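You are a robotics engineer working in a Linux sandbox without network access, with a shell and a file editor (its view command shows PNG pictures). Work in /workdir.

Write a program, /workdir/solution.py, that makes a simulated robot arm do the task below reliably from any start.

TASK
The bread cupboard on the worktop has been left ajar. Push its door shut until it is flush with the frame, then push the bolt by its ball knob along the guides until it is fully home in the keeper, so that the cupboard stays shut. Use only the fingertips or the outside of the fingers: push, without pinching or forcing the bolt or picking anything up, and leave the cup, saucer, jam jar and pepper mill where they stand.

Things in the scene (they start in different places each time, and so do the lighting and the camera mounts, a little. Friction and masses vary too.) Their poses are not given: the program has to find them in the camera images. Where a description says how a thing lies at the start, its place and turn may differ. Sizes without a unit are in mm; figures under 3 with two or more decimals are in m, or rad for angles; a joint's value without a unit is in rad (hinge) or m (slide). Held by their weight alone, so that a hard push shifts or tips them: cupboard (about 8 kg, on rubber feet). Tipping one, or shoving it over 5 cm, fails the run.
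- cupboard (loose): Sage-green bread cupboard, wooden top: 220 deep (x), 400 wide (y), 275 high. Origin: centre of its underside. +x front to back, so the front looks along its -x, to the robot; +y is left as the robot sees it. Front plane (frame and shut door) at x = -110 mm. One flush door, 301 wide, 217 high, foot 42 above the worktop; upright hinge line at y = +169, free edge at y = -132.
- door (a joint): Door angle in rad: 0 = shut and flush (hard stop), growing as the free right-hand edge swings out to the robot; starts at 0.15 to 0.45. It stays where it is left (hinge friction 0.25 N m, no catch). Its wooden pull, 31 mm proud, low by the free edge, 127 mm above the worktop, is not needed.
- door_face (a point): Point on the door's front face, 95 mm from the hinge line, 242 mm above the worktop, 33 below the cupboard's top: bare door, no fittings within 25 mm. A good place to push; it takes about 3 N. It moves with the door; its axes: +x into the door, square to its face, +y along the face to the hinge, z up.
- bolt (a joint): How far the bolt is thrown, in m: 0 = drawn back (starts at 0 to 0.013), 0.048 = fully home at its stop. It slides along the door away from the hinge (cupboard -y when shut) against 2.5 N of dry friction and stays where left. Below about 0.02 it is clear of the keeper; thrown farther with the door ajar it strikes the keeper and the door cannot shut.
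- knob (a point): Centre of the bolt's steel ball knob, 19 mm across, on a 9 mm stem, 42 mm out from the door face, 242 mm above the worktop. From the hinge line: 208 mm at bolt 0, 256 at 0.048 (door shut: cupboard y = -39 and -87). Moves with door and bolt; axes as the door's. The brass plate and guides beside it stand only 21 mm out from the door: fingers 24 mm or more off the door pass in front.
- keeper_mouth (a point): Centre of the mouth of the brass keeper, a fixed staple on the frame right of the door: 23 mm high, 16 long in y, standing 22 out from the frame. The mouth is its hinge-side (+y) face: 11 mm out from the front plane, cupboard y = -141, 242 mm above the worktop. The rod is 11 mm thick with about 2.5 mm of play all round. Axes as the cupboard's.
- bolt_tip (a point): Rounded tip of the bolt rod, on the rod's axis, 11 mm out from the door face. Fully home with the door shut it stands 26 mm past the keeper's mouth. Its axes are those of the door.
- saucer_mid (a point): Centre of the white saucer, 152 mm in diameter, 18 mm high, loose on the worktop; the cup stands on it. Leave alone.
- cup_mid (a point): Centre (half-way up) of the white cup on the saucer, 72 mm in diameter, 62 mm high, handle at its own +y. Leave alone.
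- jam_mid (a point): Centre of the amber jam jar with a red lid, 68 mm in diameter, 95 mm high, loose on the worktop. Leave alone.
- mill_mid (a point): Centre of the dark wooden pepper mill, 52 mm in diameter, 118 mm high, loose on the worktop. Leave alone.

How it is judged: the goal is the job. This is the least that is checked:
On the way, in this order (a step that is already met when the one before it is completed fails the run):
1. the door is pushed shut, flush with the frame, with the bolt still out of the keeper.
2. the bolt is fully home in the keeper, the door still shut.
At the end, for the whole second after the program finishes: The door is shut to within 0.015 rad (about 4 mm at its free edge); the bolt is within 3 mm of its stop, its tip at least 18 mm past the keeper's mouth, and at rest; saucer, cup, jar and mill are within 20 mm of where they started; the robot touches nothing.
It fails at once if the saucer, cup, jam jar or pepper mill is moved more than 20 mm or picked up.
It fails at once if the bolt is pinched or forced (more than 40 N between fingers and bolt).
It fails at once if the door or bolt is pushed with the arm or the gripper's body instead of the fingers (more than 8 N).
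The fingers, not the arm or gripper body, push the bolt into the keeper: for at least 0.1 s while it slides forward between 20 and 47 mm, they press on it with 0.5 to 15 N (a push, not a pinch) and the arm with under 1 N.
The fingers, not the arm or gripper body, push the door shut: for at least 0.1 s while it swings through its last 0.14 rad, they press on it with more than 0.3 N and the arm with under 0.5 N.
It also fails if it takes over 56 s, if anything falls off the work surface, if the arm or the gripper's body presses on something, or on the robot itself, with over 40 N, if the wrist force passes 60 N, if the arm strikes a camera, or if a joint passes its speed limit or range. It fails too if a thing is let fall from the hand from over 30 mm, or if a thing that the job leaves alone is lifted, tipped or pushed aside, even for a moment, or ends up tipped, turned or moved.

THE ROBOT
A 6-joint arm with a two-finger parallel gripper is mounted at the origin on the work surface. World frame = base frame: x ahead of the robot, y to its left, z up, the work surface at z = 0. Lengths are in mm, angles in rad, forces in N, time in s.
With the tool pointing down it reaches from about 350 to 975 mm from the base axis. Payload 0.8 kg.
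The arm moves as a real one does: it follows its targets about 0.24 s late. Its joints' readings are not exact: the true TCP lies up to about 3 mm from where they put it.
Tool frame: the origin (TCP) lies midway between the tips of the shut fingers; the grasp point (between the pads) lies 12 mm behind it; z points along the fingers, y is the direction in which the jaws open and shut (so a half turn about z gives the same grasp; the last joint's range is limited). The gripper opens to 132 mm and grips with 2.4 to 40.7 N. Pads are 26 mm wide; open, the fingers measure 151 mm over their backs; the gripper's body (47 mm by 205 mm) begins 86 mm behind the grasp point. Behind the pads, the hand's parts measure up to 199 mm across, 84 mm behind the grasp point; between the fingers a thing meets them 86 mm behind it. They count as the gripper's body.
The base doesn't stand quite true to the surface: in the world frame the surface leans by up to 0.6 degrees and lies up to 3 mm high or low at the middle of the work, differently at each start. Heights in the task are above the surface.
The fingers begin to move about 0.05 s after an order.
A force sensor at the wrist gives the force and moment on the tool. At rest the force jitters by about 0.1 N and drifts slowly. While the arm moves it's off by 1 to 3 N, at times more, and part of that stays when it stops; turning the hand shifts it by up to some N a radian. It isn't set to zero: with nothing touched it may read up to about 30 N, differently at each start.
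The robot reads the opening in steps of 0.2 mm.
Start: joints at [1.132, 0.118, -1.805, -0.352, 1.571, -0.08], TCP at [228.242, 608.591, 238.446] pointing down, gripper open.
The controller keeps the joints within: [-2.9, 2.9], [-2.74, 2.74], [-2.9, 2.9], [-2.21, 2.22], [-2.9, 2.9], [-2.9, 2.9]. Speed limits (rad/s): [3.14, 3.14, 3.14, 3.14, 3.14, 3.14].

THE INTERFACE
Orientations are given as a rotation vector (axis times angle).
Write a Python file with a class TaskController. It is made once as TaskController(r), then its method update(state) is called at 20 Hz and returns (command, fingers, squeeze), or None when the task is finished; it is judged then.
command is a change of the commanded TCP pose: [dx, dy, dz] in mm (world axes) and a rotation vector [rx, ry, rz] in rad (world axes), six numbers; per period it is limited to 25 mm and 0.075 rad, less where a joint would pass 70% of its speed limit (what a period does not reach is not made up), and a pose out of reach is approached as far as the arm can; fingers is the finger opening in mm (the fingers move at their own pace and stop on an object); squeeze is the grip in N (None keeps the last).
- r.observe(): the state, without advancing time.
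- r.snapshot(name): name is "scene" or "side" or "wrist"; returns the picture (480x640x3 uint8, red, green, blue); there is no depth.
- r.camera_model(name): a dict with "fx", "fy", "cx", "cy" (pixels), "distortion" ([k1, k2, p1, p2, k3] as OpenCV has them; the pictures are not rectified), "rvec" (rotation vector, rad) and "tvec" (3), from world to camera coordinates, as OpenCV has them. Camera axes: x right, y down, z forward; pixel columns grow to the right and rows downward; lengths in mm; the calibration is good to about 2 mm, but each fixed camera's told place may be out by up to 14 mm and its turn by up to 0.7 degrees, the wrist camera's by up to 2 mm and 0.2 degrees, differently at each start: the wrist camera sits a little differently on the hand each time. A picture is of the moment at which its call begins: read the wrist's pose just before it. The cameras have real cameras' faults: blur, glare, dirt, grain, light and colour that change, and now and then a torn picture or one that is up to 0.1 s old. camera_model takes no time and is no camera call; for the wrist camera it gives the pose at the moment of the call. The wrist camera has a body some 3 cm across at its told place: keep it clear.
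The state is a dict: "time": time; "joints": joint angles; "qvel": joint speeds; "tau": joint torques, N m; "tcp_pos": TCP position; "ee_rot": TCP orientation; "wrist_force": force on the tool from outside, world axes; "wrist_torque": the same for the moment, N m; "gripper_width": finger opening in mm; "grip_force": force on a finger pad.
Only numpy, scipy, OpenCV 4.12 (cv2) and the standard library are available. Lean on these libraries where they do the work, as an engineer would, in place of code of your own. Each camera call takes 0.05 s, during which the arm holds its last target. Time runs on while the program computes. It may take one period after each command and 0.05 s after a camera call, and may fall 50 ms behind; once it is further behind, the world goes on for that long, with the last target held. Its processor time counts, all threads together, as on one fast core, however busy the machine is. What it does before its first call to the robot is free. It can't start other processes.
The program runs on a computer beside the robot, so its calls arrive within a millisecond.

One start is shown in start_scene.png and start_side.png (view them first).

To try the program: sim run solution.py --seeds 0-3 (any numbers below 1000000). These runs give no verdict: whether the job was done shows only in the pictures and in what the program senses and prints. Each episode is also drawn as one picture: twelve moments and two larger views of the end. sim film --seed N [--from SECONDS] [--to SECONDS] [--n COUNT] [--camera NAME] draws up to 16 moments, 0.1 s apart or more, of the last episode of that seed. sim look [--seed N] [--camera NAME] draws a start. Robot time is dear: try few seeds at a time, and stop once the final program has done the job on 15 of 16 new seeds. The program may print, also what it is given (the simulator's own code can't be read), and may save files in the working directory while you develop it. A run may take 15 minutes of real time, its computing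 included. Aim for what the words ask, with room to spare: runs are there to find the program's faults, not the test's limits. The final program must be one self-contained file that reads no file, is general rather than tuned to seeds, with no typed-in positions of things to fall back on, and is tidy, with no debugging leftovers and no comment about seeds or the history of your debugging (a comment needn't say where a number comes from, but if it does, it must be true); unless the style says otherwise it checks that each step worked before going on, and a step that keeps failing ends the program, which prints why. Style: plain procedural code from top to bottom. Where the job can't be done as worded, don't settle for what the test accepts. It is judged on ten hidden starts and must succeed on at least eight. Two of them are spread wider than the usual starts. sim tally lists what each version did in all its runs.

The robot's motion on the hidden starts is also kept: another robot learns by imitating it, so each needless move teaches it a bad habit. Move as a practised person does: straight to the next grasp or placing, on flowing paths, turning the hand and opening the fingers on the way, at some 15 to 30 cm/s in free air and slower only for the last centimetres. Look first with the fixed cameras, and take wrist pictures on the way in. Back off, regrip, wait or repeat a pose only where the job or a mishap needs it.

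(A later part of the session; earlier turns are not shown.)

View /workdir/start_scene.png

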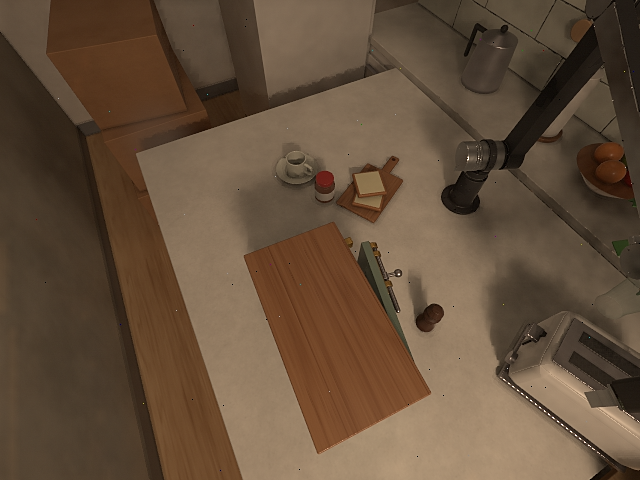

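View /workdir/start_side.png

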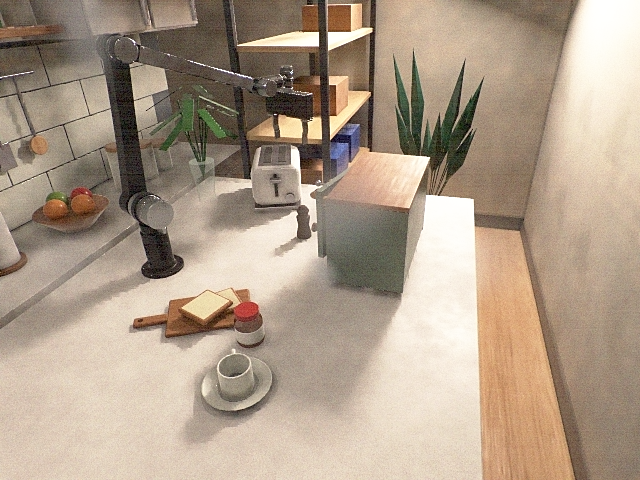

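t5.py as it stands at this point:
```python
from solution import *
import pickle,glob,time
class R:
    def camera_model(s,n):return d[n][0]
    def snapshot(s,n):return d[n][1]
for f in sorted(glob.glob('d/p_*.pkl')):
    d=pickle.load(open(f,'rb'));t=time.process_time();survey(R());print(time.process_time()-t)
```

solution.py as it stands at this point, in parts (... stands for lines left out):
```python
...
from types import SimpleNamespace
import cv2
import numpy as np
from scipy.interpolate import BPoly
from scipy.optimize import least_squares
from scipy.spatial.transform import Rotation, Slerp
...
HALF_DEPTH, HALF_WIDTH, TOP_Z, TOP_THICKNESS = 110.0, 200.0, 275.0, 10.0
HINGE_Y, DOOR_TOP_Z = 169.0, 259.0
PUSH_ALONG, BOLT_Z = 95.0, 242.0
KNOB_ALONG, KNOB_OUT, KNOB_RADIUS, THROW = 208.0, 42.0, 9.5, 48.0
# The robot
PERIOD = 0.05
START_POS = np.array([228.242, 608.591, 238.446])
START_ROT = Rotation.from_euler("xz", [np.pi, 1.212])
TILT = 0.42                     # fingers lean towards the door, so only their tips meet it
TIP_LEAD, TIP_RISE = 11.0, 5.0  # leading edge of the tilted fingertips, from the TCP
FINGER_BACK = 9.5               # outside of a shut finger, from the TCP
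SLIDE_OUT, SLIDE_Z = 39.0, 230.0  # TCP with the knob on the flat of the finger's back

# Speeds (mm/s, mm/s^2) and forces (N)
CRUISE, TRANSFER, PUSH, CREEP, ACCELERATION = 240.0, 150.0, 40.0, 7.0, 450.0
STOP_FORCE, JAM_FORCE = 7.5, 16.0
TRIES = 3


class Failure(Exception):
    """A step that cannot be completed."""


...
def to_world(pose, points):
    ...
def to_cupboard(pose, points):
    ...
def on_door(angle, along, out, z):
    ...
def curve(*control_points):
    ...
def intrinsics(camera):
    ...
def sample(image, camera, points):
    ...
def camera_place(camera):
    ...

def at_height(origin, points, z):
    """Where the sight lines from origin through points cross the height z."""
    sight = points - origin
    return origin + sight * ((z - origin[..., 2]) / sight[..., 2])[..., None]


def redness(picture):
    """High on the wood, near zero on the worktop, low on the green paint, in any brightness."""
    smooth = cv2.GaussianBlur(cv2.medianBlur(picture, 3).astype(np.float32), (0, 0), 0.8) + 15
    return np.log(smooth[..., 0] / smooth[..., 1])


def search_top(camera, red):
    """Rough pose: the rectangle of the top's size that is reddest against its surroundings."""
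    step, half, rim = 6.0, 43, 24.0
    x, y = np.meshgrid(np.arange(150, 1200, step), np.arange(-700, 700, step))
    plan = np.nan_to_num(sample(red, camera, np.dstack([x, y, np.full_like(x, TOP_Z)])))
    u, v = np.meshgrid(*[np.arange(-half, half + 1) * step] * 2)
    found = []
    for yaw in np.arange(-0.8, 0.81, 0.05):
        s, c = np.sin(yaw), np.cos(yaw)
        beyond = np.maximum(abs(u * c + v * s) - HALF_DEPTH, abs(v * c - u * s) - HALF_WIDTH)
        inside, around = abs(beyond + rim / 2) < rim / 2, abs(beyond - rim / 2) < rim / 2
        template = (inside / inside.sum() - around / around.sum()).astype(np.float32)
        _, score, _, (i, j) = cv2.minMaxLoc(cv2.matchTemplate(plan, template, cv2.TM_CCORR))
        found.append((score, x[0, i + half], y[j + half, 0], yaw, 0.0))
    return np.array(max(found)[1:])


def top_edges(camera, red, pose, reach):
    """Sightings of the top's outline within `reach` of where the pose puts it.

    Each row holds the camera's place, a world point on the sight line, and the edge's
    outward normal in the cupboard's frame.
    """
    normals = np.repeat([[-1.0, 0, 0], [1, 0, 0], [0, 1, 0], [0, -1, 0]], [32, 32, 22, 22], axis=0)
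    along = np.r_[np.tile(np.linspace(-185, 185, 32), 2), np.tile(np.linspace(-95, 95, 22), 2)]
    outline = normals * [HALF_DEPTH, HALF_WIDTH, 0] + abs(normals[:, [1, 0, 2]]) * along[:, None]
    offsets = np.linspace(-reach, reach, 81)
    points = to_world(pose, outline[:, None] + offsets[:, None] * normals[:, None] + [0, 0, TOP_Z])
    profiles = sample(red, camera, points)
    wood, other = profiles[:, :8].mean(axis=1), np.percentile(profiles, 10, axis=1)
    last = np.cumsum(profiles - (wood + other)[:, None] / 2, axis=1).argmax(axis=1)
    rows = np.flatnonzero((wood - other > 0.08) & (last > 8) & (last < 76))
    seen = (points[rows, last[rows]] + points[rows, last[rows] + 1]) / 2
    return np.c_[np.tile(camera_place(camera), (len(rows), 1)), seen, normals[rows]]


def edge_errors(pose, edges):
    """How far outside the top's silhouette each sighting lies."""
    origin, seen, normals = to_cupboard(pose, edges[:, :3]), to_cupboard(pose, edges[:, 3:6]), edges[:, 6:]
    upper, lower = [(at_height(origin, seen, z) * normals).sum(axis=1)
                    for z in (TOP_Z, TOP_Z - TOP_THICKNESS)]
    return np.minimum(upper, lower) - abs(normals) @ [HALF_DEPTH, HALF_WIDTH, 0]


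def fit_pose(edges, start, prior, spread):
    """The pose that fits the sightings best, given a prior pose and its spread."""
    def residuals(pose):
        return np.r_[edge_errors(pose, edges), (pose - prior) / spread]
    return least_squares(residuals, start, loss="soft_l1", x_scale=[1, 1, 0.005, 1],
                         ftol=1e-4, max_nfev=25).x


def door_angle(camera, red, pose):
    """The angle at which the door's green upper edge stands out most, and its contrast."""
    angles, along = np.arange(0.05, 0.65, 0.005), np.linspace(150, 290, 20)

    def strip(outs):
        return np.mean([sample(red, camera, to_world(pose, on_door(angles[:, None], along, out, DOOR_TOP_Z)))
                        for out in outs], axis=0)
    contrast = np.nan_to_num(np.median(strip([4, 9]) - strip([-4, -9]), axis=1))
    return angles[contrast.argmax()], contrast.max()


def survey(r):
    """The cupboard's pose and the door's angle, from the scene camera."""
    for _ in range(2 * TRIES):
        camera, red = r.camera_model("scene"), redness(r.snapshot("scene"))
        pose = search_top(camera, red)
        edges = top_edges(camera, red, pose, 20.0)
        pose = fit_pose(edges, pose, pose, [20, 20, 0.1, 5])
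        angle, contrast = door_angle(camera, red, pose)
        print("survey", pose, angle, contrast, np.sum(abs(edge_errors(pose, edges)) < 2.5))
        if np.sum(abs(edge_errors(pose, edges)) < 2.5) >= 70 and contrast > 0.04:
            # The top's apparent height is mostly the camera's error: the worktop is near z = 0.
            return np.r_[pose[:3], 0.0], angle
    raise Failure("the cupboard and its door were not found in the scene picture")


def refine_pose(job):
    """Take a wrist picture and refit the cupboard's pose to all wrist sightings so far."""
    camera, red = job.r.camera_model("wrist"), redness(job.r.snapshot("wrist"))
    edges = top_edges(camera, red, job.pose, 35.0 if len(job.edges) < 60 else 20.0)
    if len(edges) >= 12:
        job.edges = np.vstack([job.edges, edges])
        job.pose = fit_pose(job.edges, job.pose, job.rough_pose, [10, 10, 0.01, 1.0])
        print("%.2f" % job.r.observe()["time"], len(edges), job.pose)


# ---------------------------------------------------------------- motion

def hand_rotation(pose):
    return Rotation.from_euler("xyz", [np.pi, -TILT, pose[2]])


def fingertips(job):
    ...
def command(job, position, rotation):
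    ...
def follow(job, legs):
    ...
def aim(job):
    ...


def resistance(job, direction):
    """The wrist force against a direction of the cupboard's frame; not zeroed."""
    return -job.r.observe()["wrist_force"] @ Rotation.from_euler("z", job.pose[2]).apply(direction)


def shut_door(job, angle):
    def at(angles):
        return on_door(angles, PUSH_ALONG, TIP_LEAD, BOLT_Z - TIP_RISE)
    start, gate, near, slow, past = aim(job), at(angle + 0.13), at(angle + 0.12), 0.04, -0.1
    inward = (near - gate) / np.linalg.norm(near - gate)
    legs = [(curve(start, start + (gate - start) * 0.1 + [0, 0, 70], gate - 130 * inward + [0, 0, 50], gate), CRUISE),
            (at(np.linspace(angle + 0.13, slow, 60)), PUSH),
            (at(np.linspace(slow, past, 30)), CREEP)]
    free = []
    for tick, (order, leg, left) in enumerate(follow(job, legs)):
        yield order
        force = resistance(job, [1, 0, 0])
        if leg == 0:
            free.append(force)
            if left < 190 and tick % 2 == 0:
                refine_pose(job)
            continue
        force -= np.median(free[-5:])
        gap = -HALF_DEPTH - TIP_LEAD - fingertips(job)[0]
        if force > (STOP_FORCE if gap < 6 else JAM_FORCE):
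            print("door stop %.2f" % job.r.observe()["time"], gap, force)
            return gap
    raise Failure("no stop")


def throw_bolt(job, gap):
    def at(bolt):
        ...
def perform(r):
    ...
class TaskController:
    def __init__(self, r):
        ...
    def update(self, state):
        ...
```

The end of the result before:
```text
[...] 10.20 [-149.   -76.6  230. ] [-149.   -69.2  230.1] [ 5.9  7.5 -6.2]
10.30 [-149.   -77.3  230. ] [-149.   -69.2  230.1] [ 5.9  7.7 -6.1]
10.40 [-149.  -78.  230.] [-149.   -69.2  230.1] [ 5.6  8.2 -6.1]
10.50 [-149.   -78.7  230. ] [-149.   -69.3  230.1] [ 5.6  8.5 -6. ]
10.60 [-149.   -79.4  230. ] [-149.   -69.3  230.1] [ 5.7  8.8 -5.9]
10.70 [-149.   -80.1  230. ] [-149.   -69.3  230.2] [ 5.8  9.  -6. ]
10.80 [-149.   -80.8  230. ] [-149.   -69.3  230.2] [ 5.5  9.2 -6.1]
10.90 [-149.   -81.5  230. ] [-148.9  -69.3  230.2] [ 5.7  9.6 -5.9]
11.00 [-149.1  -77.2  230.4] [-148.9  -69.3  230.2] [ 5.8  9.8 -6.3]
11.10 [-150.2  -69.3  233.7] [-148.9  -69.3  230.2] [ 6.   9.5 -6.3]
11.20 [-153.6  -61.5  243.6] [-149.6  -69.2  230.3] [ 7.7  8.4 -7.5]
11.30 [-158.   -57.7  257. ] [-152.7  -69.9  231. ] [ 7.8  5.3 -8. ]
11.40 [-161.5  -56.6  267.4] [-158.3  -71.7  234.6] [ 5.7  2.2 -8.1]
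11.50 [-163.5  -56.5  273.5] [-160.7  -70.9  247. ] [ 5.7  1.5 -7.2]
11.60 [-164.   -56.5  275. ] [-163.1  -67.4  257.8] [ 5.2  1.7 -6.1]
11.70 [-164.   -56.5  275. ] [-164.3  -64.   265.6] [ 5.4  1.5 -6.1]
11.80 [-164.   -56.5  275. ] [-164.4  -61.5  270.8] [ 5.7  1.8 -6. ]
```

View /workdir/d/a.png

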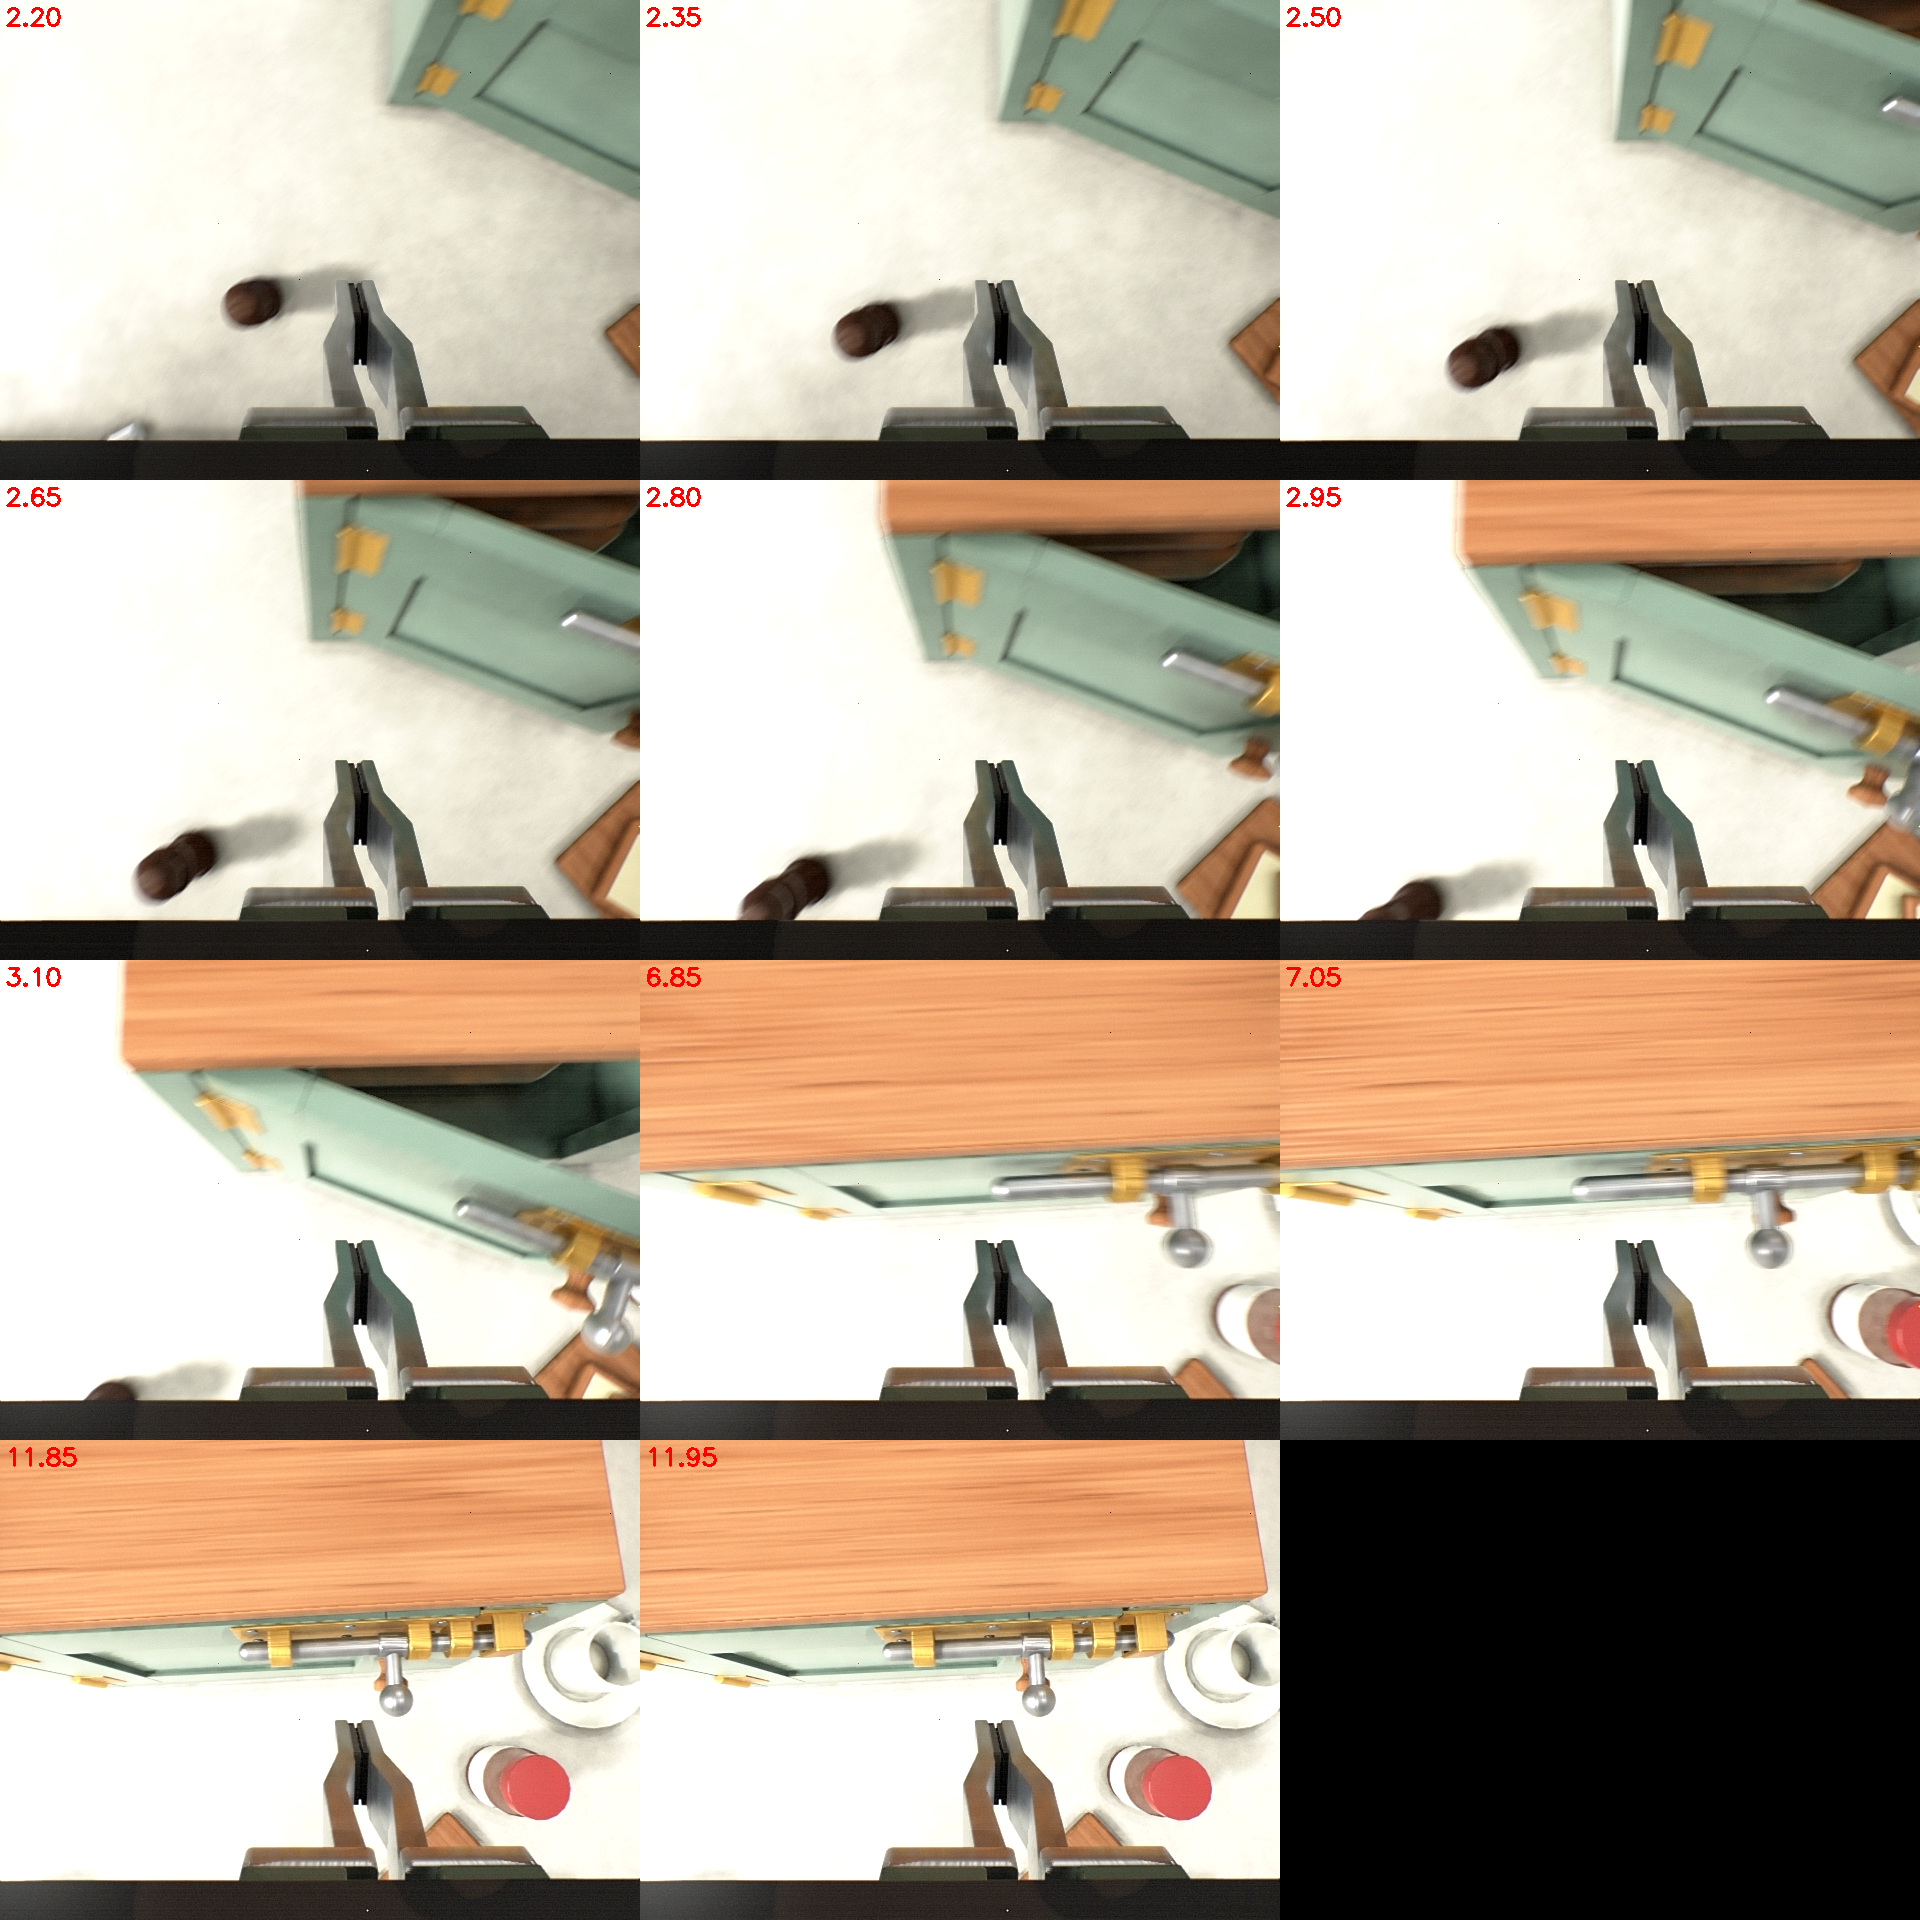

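```bash
cd /workdir; python3 - <<'E'
s=open('solution.py').read()
a=s.index('def redness');b=s.index('def search_top')
s=s[:a]+'''def redness(picture):
    """High on the lit wood, near zero on the worktop and in the dark, low on the green paint."""
    smooth = cv2.GaussianBlur(cv2.medianBlur(picture, 3).astype(np.float32), (0, 0), 0.8)
    smooth += 0.6 * cv2.mean(picture)[0] + 1
    return np.log(smooth[..., 0] / smooth[..., 1])


'''+s[b:]
s=s.replace('''    last = np.cumsum(profiles - (wood + other)[:, None] / 2, axis=1).argmax(axis=1)
    rows = np.flatnonzero((wood - other > 0.08) & (last > 8) & (last < 76))
    seen = (points[rows, last[rows]] + points[rows, last[rows] + 1]) / 2
''','''    first = (profiles < (wood + other)[:, None] / 2).argmax(axis=1)
    rows = np.flatnonzero((wood - other > 0.06) & (first > 8))
    seen = (points[rows, first[rows] - 1] + points[rows, first[rows]]) / 2
''')
a=s.index('def fit_pose');b=s.index('def door_angle')
s=s[:a]+'''def fit_pose(edges, start, prior, spread):
    """The pose that fits the sightings best, stray ones aside, given a prior pose and its spread."""
    def residuals(pose):
        errors = edge_errors(pose, edges)
        return np.r_[errors / (1 + errors ** 2) ** 0.25, (pose - prior) / spread]
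    return least_squares(residuals, start, x_scale=[1, 1, 0.005, 1], ftol=1e-4, max_nfev=20).x


def find_knob(camera, picture, pose):
    """The knob's centre in the cupboard's frame, or None if no clear round outline is seen."""
    step, radius = 0.5, int(KNOB_RADIUS / 0.5)
    origin = camera_place(camera)
    bolts, outs = np.meshgrid(np.arange(-10, THROW + 10, step), np.arange(-8, 16, step))
    return None


'''+s[b:]
s=s.replace("[10, 10, 0.01, 1.0]","[10, 10, 0.003, 0.7]").replace("contrast > 0.04","contrast > 0.03")
open('solution.py','w').write(s)
E
python3 t5.py; cat > t6.py <<'E'
from solution import *
import pickle,sys,time
np.set_printoptions(precision=3,suppress=True,linewidth=200)
class R:
    def camera_model(s,n):return cur[2]
    def snapshot(s,n):return cur[3]
    def observe(s):return cur[1]
ims=[]
for k in sys.argv[1:]:
    log,pics=pickle.load(open(f'd/r_{k}.pkl','rb'))
    cur=pics[0];pose,a=survey(R());job=SimpleNamespace(r=R(),rough_pose=pose,pose=pose,edges=np.empty((0,9)))
    Es=[]
    for cur in pics[:-2]:
        if cur[0]=='wrist':
            n=len(job.edges);t=time.process_time();refine_pose(job);dt=time.process_time()-t
            if len(job.edges)>n:Es.append((cur,job.edges[n:],dt))
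    for cur,E,dt in Es:
        m=edge_errors(job.pose,E);print(cur[1]['time'],round(dt,3),to_cupboard(job.pose,E[0,:3]),[(k,int(s.sum()),round(float(np.median(m[s])),2),round(float(m[s].std()),2)) for k,s in(('f',E[:,6]<0),('l',E[:,7]>0),('r',E[:,7]<0)) if s.any()])
        im=cur[3][:,:,::-1].copy();c=cur[2]
        for u in cv2.projectPoints(E[:,3:6].copy(),c['rvec'],c['tvec'],intrinsics(c),c['distortion'])[0][:,0]:cv2.circle(im,tuple(int(round(x)) for x in u),2,(255,0,0),-1)
        ims.append(im)
ims=ims[:12]
while len(ims)%3:ims.append(ims[0]*0)
cv2.imwrite('d/a.png',np.vstack([np.hstack(ims[i:i+3]) for i in range(0,len(ims),3)]))
E
python3 t6.py 453611 449426
```

View /workdir/d/a.png

```text
survey [ 6.94277305e+02  6.15722989e+00 -1.61695499e-01  7.78211119e+00] 0.34499999999999986 0.12765864 107
0.05139439000000001
survey [ 6.75111874e+02  1.16138557e+02  1.20271355e-01 -1.31576099e+01] 0.37999999999999984 0.09038128 106
0.04438754999999994
survey [ 6.81617474e+02 -6.18317290e+01 -1.97077844e-01 -2.51969934e-02] 0.3949999999999998 0.117289886 107
0.041607759999999994
survey [6.56064821e+02 1.64039029e+02 2.06670180e-01 2.01797747e+00] 0.3999999999999998 0.111119844 106
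0.04179800999999994
survey [ 6.42590467e+02  1.82476946e+01 -1.13527051e-01 -5.63485398e+00] 0.24499999999999988 0.11839731 105
0.04190925999999995
survey [ 6.87209814e+02  8.99170886e+01 -1.61595319e-01 -1.80246226e+01] 0.32999999999999985 0.11808883 105
0.04456565000000001
survey [ 6.83191686e+02  1.42511850e+02  8.56062260e-02 -7.74955447e+00] 0.2599999999999999 0.11587548 106
0.04207309999999986
survey [ 6.12188772e+02  1.12016627e+02 -7.76359774e-02  4.65499963e-01] 0.16999999999999993 0.117425114 104
0.04145266999999997
survey [681.617 -61.832  -0.197  -0.025] 0.3949999999999998 0.117289886 107
2.95 20 [689.14  -55.19   -0.198   0.125]
3.10 22 [689.336 -55.319  -0.197   0.13 ]
6.85 20 [690.717 -54.944  -0.192  -0.168]
7.05 20 [691.219 -54.725  -0.187  -0.08 ]
11.85 25 [691.386 -54.544  -0.184   0.032]
2.95 0.012 [-207.083  136.254  442.37 ] [('f', 16, 0.53, 5.32), ('l', 4, 0.25, 0.29)]
3.1 0.009 [-188.565  116.378  431.383] [('f', 18, 0.17, 2.25), ('l', 4, -0.21, 0.29)]
6.85 0.011 [-146.765   52.55   419.054] [('f', 20, -0.22, 0.61)]
7.05 0.011 [-147.889   25.716  418.151] [('f', 20, 0.16, 0.7)]
11.85 0.011 [-166.059  -41.576  458.69 ] [('f', 25, 0.16, 0.78)]
survey [675.112 116.139   0.12  -13.158] 0.37999999999999984 0.09038128 106
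2.30 17 [669.423 123.616   0.122   0.06 ]
2.45 22 [668.982 121.994   0.121   0.08 ]
2.60 24 [669.863 122.7     0.126   0.092]
6.00 20 [670.713 123.246   0.13   -0.255]
6.20 20 [670.72  123.258   0.13   -0.154]
6.40 20 [670.703 123.251   0.131  -0.086]
10.90 25 [670.553 123.179   0.13   -0.014]
2.3 0.009 [-211.499  168.265  453.435] [('f', 14, -0.15, 5.02), ('l', 3, 1.51, 0.76)]
2.45 0.009 [-192.697  140.487  445.676] [('f', 17, 0.25, 2.67), ('l', 5, -0.81, 0.34)]
2.6 0.011 [-177.561  118.264  435.26 ] [('f', 18, -0.02, 0.59), ('l', 6, 0.18, 0.14)]
6.0 0.009 [-144.097   49.122  417.901] [('f', 20, -0.46, 0.31)]
6.2 0.008 [-144.216   20.517  417.451] [('f', 20, -0.08, 0.6)]
6.4 0.009 [-144.785    5.831  416.599] [('f', 20, -0.2, 0.58)]
10.9 0.012 [-160.738  -42.505  457.63 ] [('f', 25, 0.51, 0.62)]
```

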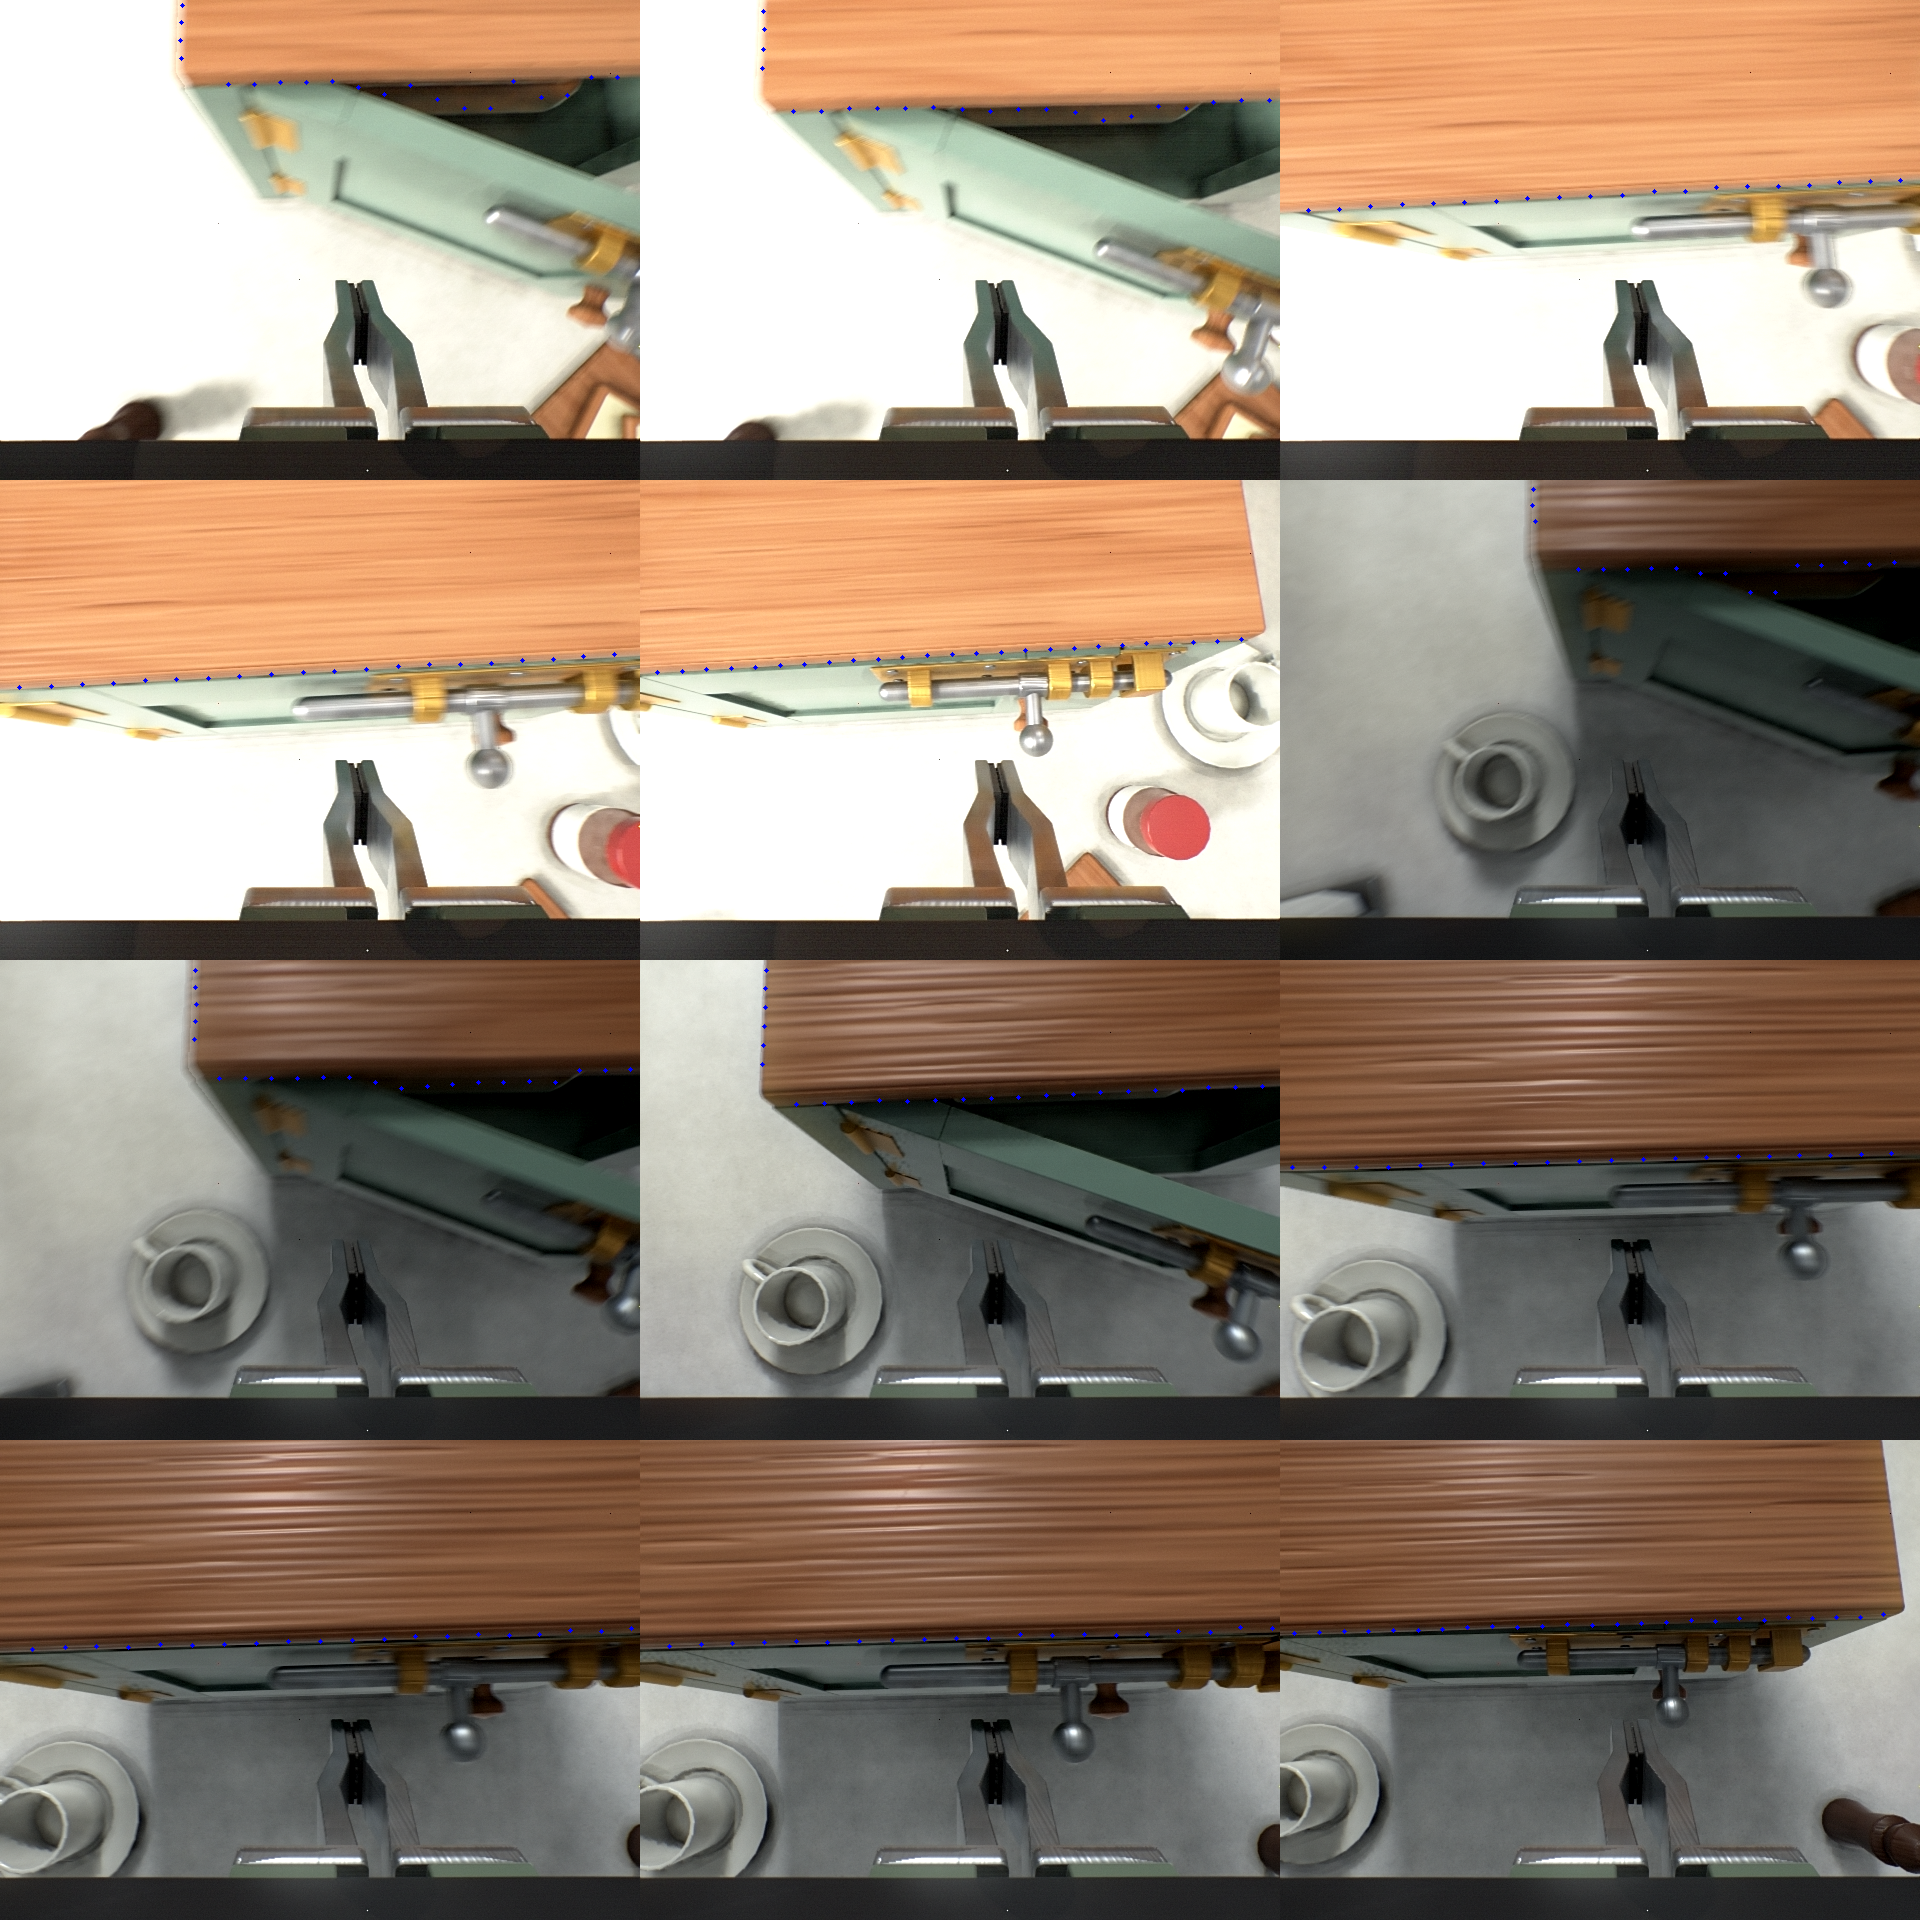

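```bash
cd /workdir; python3 - <<'E'
s=open('solution.py').read()
a=s.index('def find_knob');b=s.index('def door_angle')
s=s[:a]+'''def find_knob(camera, picture, pose, bolt):
    """(Door angle, bolt travel) from the knob's round outline near `bolt`; None if it is not clear."""
    step, origin = 0.5, to_cupboard(pose, camera_place(camera))
    centre = on_door(0.0, KNOB_ALONG + bolt, KNOB_OUT + 3, BOLT_Z)
    sight = (centre - origin) / np.linalg.norm(centre - origin)
    across = np.cross(sight, [1, 0, 0]) / np.hypot(sight[1], sight[2])
    u, v = np.meshgrid(np.arange(-42, 42, step), np.arange(-22, 22, step))
    points = centre + u[..., None] * across + v[..., None] * np.cross(sight, across)
    grey = np.log(cv2.GaussianBlur(picture.mean(axis=2, dtype=np.float32), (0, 0), 1.2) + 10)
    slope_v, slope_u = np.gradient(sample(grey, camera, to_world(pose, points)))
    # Squaring the complex slope makes light-on-dark and dark-on-light edges count alike.
    slope = np.nan_to_num(slope_u + 1j * slope_v)
    direction = slope ** 2 / (abs(slope) ** 2 + 0.01 ** 2)
    half = int(KNOB_RADIUS / step) + 2
    offset = (np.arange(-half, half + 1) + 1j * np.arange(-half, half + 1)[:, None]) * step
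    ring = abs(abs(offset) - KNOB_RADIUS) < 0.75
    template = ring * np.exp(2j * np.angle(offset)) / ring.sum()
    scores = cv2.matchTemplate(*[np.dstack([z.real, z.imag]).astype(np.float32) for z in (direction, template)],
                               cv2.TM_CCORR)
    _, score, _, (i, j) = cv2.minMaxLoc(scores)
    x, y, _ = at_height(origin, points[j + half, i + half], BOLT_Z)
    print("   knob", round(score, 2), (-HALF_DEPTH - KNOB_OUT - x) / (HINGE_Y - y), HINGE_Y - y - KNOB_ALONG)
    if score < 0.35:
        return None
    return (-HALF_DEPTH - KNOB_OUT - x) / (HINGE_Y - y), HINGE_Y - y - KNOB_ALONG


'''+s[b:]
s=s.replace("[10, 10, 0.003, 0.7]","[10, 10, 0.004, 0.7]")
open('solution.py','w').write(s)
E
cat > t7.py <<'E'
from solution import *
import pickle,time
for k,pose in (('453611',[691.386,-54.544,-0.184,0]),('449426',[670.553,123.179,0.13,0])):
    log,pics=pickle.load(open(f'd/r_{k}.pkl','rb'))
    for n,st,c,im in pics:
        if n=='wrist' and st['time']>5.5:
            t=time.process_time();find_knob(c,im,np.array(pose),7 if st['time']<9 else 30);print(st['time'],time.process_time()-t)
E
python3 t7.py
```

```text
   knob 0.86 0.00032807463881142035 12.799002278611908
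6.85 0.01805746000000008
   knob 0.84 0.0024420969602249355 10.805909694986383
7.05 0.017094379999999854
   knob 0.76 0.01135393145637657 46.79299752843929
11.85 0.01685326999999992
   knob 0.75 0.011337107624568354 46.80845319411594
11.95 0.01698445999999998
   knob 0.75 -0.002334181748250991 7.0
6.0 0.014469019999999944
   knob 0.75 -4.6743019347244275e-05 6.466355832453587
6.2 0.012890010000000007
   knob 0.72 -9.13472072420176e-05 5.440683687966299
6.4 0.013106400000000074
   knob 0.51 0.013645467840270674 45.24033079722477
10.9 0.012947440000000032
   knob 0.53 0.013596222585498306 45.77006559795228
11.0 0.013075449999999877
```

```bash
cd /workdir; python3 - <<'E'
s=open('solution.py').read()
a=s.index('def refine_pose');b=s.index('# ---------------------------------------------------------------- motion')
s=s[:a]+'''def look(job):
    """Take a wrist picture and refit the cupboard's pose to all wrist sightings so far."""
    camera, picture = job.r.camera_model("wrist"), job.r.snapshot("wrist")
    edges = top_edges(camera, redness(picture), job.pose, 20.0 if well_located(job) else 32.0)
    if len(edges) >= 12:
        job.edges = np.vstack([job.edges, edges])
        job.pose = fit_pose(job.edges, job.pose, job.rough_pose, [10, 10, 0.004, 0.7])
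        print("%.2f" % job.r.observe()["time"], len(edges), job.pose.round(3))
    return camera, picture


def well_located(job):
    """Whether enough wrist sightings of the top's front and hinge-side edges agree with the pose."""
    agree = job.edges[abs(edge_errors(job.pose, job.edges)) < 2.0]
    return np.sum(agree[:, 6] < 0) >= 30 and np.sum(agree[:, 7] > 0) >= 8


'''+s[b:]
a=s.index('def shut_door');b=s.index('class TaskController')
s=s[:a]+'''def back_off(job, release):
    """Leave the contact straight along `release`, then rise clear of the door's fittings."""
    free = aim(job) + release
    for order, _, _ in follow(job, [(curve(aim(job), free, free, free, free + [-15, 0, 40]), TRANSFER)]):
        yield order
    for _ in range(4):
        yield command(job, job.position, job.rotation)


# ---------------------------------------------------------------- the job

def push_door(job, angle):
    """Fly to the door and push it along its arc until something stops it.

    Returns how far short of the expected stop that was, or None if nothing stopped it.
    """
    def at(angles):
        return on_door(angles, PUSH_ALONG, TIP_LEAD, BOLT_Z - TIP_RISE)

    first = angle + 0.12
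    start, gate = aim(job), at(first)
    outward = np.array([-np.cos(first), np.sin(first), 0.0])
    flight = curve(start, start + 0.1 * (gate - start) + [0, 0, 70], gate + 90 * outward + [0, 0, 45], gate)
    legs = [(flight, CRUISE), (at(np.linspace(first, 0.04, 60)), PUSH), (at(np.linspace(0.04, -0.12, 30)), CREEP)]
    unloaded = []
    for tick, (order, leg, left) in enumerate(follow(job, legs)):
        yield order
        force, gap = resistance(job, [1, 0, 0]), -HALF_DEPTH - TIP_LEAD - fingertips(job)[0]
        if leg == 0:
            unloaded.append(force)
            if left < 90 and tick % 2 == 0:
                look(job)
            continue
        if force - np.median(unloaded[-5:]) > (DOOR_STOP_FORCE if gap < TOLERANCE else JAM_FORCE):
            print("door stop %.2f" % job.r.observe()["time"], gap, force - np.median(unloaded[-5:]))
            return gap
        if leg == 1 and left > 5 and tick % 5 == 0:
            look(job)
        for _ in range(2 * TRIES):
            if not well_located(job):
                print("EXTRA LOOK")
                look(job)
        if not well_located(job):
            raise Failure("the wrist camera could not make out the cupboard's top")
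    return None


def push_bolt(job, gap):
    """Swing round to the knob, see on the way that the door is flush, and slide the bolt.

    Returns the bolt's travel where a stop was felt, or None if none was or the door is ajar.
    """
    def at(bolt):
        # The path closes in on the door a little, so that friction on the knob holds the door shut.
        out = SLIDE_OUT + gap + 0.06 * (THROW - bolt)
        return on_door(0.0, KNOB_ALONG - KNOB_RADIUS - FINGER_BACK + bolt, out, SLIDE_Z)

    start, gate = aim(job), at(-6.0)
    corner = np.array([gate[0] - 6, max(start[1], gate[1] + 40), start[2]])
    swing = curve(start, corner, corner, corner, gate + [0, 40, 0], gate)
    legs = [(swing, TRANSFER), (at(np.linspace(-6, THROW - 3, 40)), PUSH),
            (at(np.linspace(THROW - 3, THROW + 22, 20)), EASE)]
    unloaded, sliding, ajar = [], [], []
    for order, _, _ in follow(job, legs):
        yield order
        force, bolt = resistance(job, [0, -1, 0]), at(0.0)[1] - fingertips(job)[1]
        if bolt < -5 or not unloaded:
            unloaded.append(force)
            if bolt > -25 and (not ajar or ajar == [True]):
                knob = find_knob(*look(job), job.pose, 7.0)
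                ajar.append(knob is not None and knob[0] > FLUSH)
            if ajar == [True, True]:
                return None
        elif bolt < THROW - TOLERANCE or not sliding:
            sliding.append(force)
            if force - np.median(unloaded[-8:]) > JAM_FORCE:
                return bolt
        elif force - np.median(sliding[-10:]) > BOLT_STOP_RISE:
            print("bolt stop %.2f" % job.r.observe()["time"], bolt, force - np.median(unloaded[-8:]), np.median(sliding[-10:]) - np.median(unloaded[-8:]))
            return bolt
    return None


def perform(r):
    """The whole job, as a stream of commands."""
    pose, angle = survey(r)
    job = SimpleNamespace(r=r, rough_pose=pose, pose=pose, steered=pose.copy(), edges=np.empty((0, 9)),
                          position=START_POS, rotation=START_ROT)
    shut = False
    for _ in range(TRIES):
        if not shut:
            gap = yield from push_door(job, angle)
            if gap is None or gap > TOLERANCE:
                trouble, angle = "the door's stop was not felt in its place", max(gap or 0.0, 0.0) / PUSH_ALONG
                print(trouble)
                yield from back_off(job, [-30, 0, 0])
                continue

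        bolt = yield from push_bolt(job, gap)
        yield from back_off(job, [0, 32, 0])

        home = bolt is not None and bolt >= THROW - TOLERANCE
        knob = find_knob(*look(job), job.pose, THROW / 2)
        angle, travel = knob or (0.0, THROW)
        shut = angle <= FLUSH
        if shut and home and travel >= THROW - TOLERANCE:
            print("The door is shut and the bolt is home.")
            print("pose", job.pose.round(4).tolist())
            return
        trouble = "the bolt did not go home" if shut else "the door is not flush"
        print(trouble)
    raise Failure(trouble)


'''+s[b:]
s=s.replace("SLIDE_OUT, SLIDE_Z = 39.0, 230.0","SLIDE_OUT, SLIDE_Z = 38.0, 230.0")
s=s.replace('''CRUISE, TRANSFER, PUSH, CREEP, ACCELERATION = 240.0, 150.0, 40.0, 7.0, 450.0
STOP_FORCE, JAM_FORCE = 7.5, 16.0
''','''CRUISE, TRANSFER, PUSH, EASE, CREEP, ACCELERATION = 240.0, 150.0, 35.0, 20.0, 7.0, 450.0
DOOR_STOP_FORCE, BOLT_STOP_RISE, JAM_FORCE = 7.5, 3.0, 14.0

# Checks
TOLERANCE = 6.0   # how far from its expected place a stop may be felt
FLUSH = 0.012     # largest door angle that counts as shut
''')
open('solution.py','w').write(s)
E
cat solution.py rec.py > dev.py; sim run dev.py --seeds 0-3
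```

```text
seed 0: ran (11.15 s)
  peaks (forces smoothed over 0.04 s; joint_speed as a share of its limit): {'wrist_N': 12.46, 'joint_speed': 0.28}
  printed:
    key 453611
    survey [ 6.81617474e+02 -6.18317290e+01 -1.97077844e-01 -2.51969934e-02] 0.3949999999999998 0.117289886 107
    2.95 19 [ 6.87633e+02 -5.47900e+01 -2.00000e-01  1.04000e-01]
    3.10 22 [ 6.88369e+02 -5.56070e+01 -2.02000e-01  5.00000e-03]
    EXTRA LOOK
    3.20 23 [ 6.88927e+02 -5.49100e+01 -2.00000e-01  2.68000e-01]
    3.40 24 [ 6.90232e+02 -5.39840e+01 -1.94000e-01  3.27000e-01]
    3.70 25 [ 6.90816e+02 -5.37330e+01 -1.90000e-01  3.89000e-01]
    4.00 25 [ 6.91201e+02 -5.35320e+01 -1.87000e-01  3.31000e-01]
    4.30 27 [ 6.91431e+02 -5.34280e+01 -1.86000e-01  2.24000e-01]
    door stop 5.50 -1.0372411534374066 9.29836336397964
    6.60 19 [ 6.91599e+02 -5.33710e+01 -1.85000e-01  2.57000e-01]
       knob 0.86 0.0007537391576376867 16.749931551562156
    bolt stop 8.75 47.875127602744215 6.565507205474152 3.179052791399751
    9.75 23 [ 6.91593e+02 -5.33740e+01 -1.84000e-01  3.35000e-01]
       knob 0.83 0.0019530596961840384 48.5878613635154
    The door is shut and the bolt is home.
    pose [691.593, -53.3738, -0.1839, 0.3352]
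seed 1: ran (10.35 s)
  peaks (forces smoothed over 0.04 s; joint_speed as a share of its limit): {'wrist_N': 11.5, 'joint_speed': 0.22}
  printed:
    key 449426
    survey [ 6.75111874e+02  1.16138557e+02  1.20271355e-01 -1.31576099e+01] 0.37999999999999984 0.09038128 106
    2.30 17 [6.70186e+02 1.23984e+02 1.25000e-01 2.50000e-02]
    2.45 21 [6.69616e+02 1.22482e+02 1.24000e-01 7.90000e-02]
    2.60 23 [ 6.70284e+02  1.22283e+02  1.26000e-01 -1.41000e-01]
    EXTRA LOOK
    2.70 25 [ 6.70720e+02  1.22739e+02  1.30000e-01 -5.30000e-02]
    2.90 24 [ 6.70969e+02  1.22958e+02  1.31000e-01 -3.40000e-02]
    3.20 26 [ 6.71094e+02  1.23100e+02  1.32000e-01 -1.23000e-01]
    3.50 25 [ 6.71229e+02  1.23264e+02  1.32000e-01 -3.11000e-01]
    3.80 28 [ 6.71292e+02  1.23288e+02  1.31000e-01 -5.28000e-01]
    door stop 4.80 -0.1597570474094141 7.856831895163415
    5.90 20 [ 6.71172e+02  1.23185e+02  1.31000e-01 -4.47000e-01]
       knob 0.73 0.002273109068792906 6.469077096930192
    bolt stop 7.95 47.35774948671063 5.604910399551424 2.581257624766868
    8.95 24 [ 6.70996e+02  1.23046e+02  1.30000e-01 -3.48000e-01]
       knob 0.6 0.003947707958406738 46.02429951445771
    The door is shut and the bolt is home.
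    pose [670.9963, 123.0463, 0.1299, -0.3475]
seed 2: ran (10.5 s)
  peaks (forces smoothed over 0.04 s; joint_speed as a share of its limit): {'wrist_N': 10.64, 'joint_speed': 0.27}
  printed:
    key 468892
    survey [ 6.87209814e+02  8.99170886e+01 -1.61595319e-01 -1.80246226e+01] 0.32999999999999985 0.11808883 105
    2.45 20 [ 6.91762e+02  8.31740e+01 -1.65000e-01  2.60000e-02]
    2.60 22 [ 6.91886e+02  8.26890e+01 -1.66000e-01 -6.60000e-02]
    EXTRA LOOK
    2.75 25 [ 6.92523e+02  8.26560e+01 -1.64000e-01 -2.64000e-01]
    2.90 25 [ 6.93072e+02  8.29050e+01 -1.60000e-01 -2.70000e-01]
    3.20 26 [ 6.93268e+02  8.30620e+01 -1.59000e-01 -2.00000e-01]
    3.50 26 [ 6.93551e+02  8.32310e+01 -1.58000e-01 -3.63000e-01]
    door stop 4.95 -1.2597653375857902 7.869395878909607
    6.05 19 [ 6.93698e+02  8.33010e+01 -1.57000e-01 -3.50000e-01]
       knob 0.85 0.0023087980527186362 7.0
    bolt stop 8.10 46.70675223550637 6.046536038759951 2.9994529616193315
    9.10 25 [ 6.9383e+02  8.3379e+01 -1.5500e-01 -3.1500e-01]
       knob 0.77 0.005966173113482977 46.564074605926635
    The door is shut and the bolt is home.
    pose [693.8299, 83.3793, -0.1549, -0.3149]
seed 3: ran (10.05 s)
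  peaks (forces smoothed over 0.04 s; joint_speed as a share of its limit): {'wrist_N': 12.28, 'joint_speed': 0.41}
  printed:
    key 474788
    survey [ 6.83191686e+02  1.42511850e+02  8.56062260e-02 -7.74955447e+00] 0.2599999999999999 0.11587548 106
    2.30 18 [6.81507e+02 1.41332e+02 8.80000e-02 1.00000e-03]
    2.45 21 [ 6.815e+02  1.407e+02  8.800e-02 -3.500e-02]
    2.60 23 [ 6.81876e+02  1.40541e+02  8.90000e-02 -2.28000e-01]
    2.85 25 [ 6.82125e+02  1.40859e+02  9.10000e-02 -2.49000e-01]
    3.15 27 [ 6.82231e+02  1.41023e+02  9.20000e-02 -1.82000e-01]
    door stop 4.50 -0.07792271844230925 8.843656084127916
    5.60 17 [ 6.82165e+02  1.40963e+02  9.20000e-02 -8.10000e-02]
       knob 0.85 0.003965224022964356 -2.8730149662361555
    bolt stop 7.65 46.33115575780299 5.964674006960042 2.9561293066763734
    8.65 22 [6.82025e+02 1.40849e+02 9.20000e-02 9.00000e-02]
       knob 0.76 0.005921414589114322 45.00542343152975
    The door is shut and the bolt is home.
    pose [682.0249, 140.8494, 0.0925, 0.09]
seed 0 drawn, picture: /workdir/pics/film_15_0.png
seed 1 drawn, picture: /workdir/pics/film_15_1.png
seed 2 drawn, picture: /workdir/pics/film_15_2.png
seed 3 drawn, picture: /workdir/pics/film_15_3.png
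4 run
```

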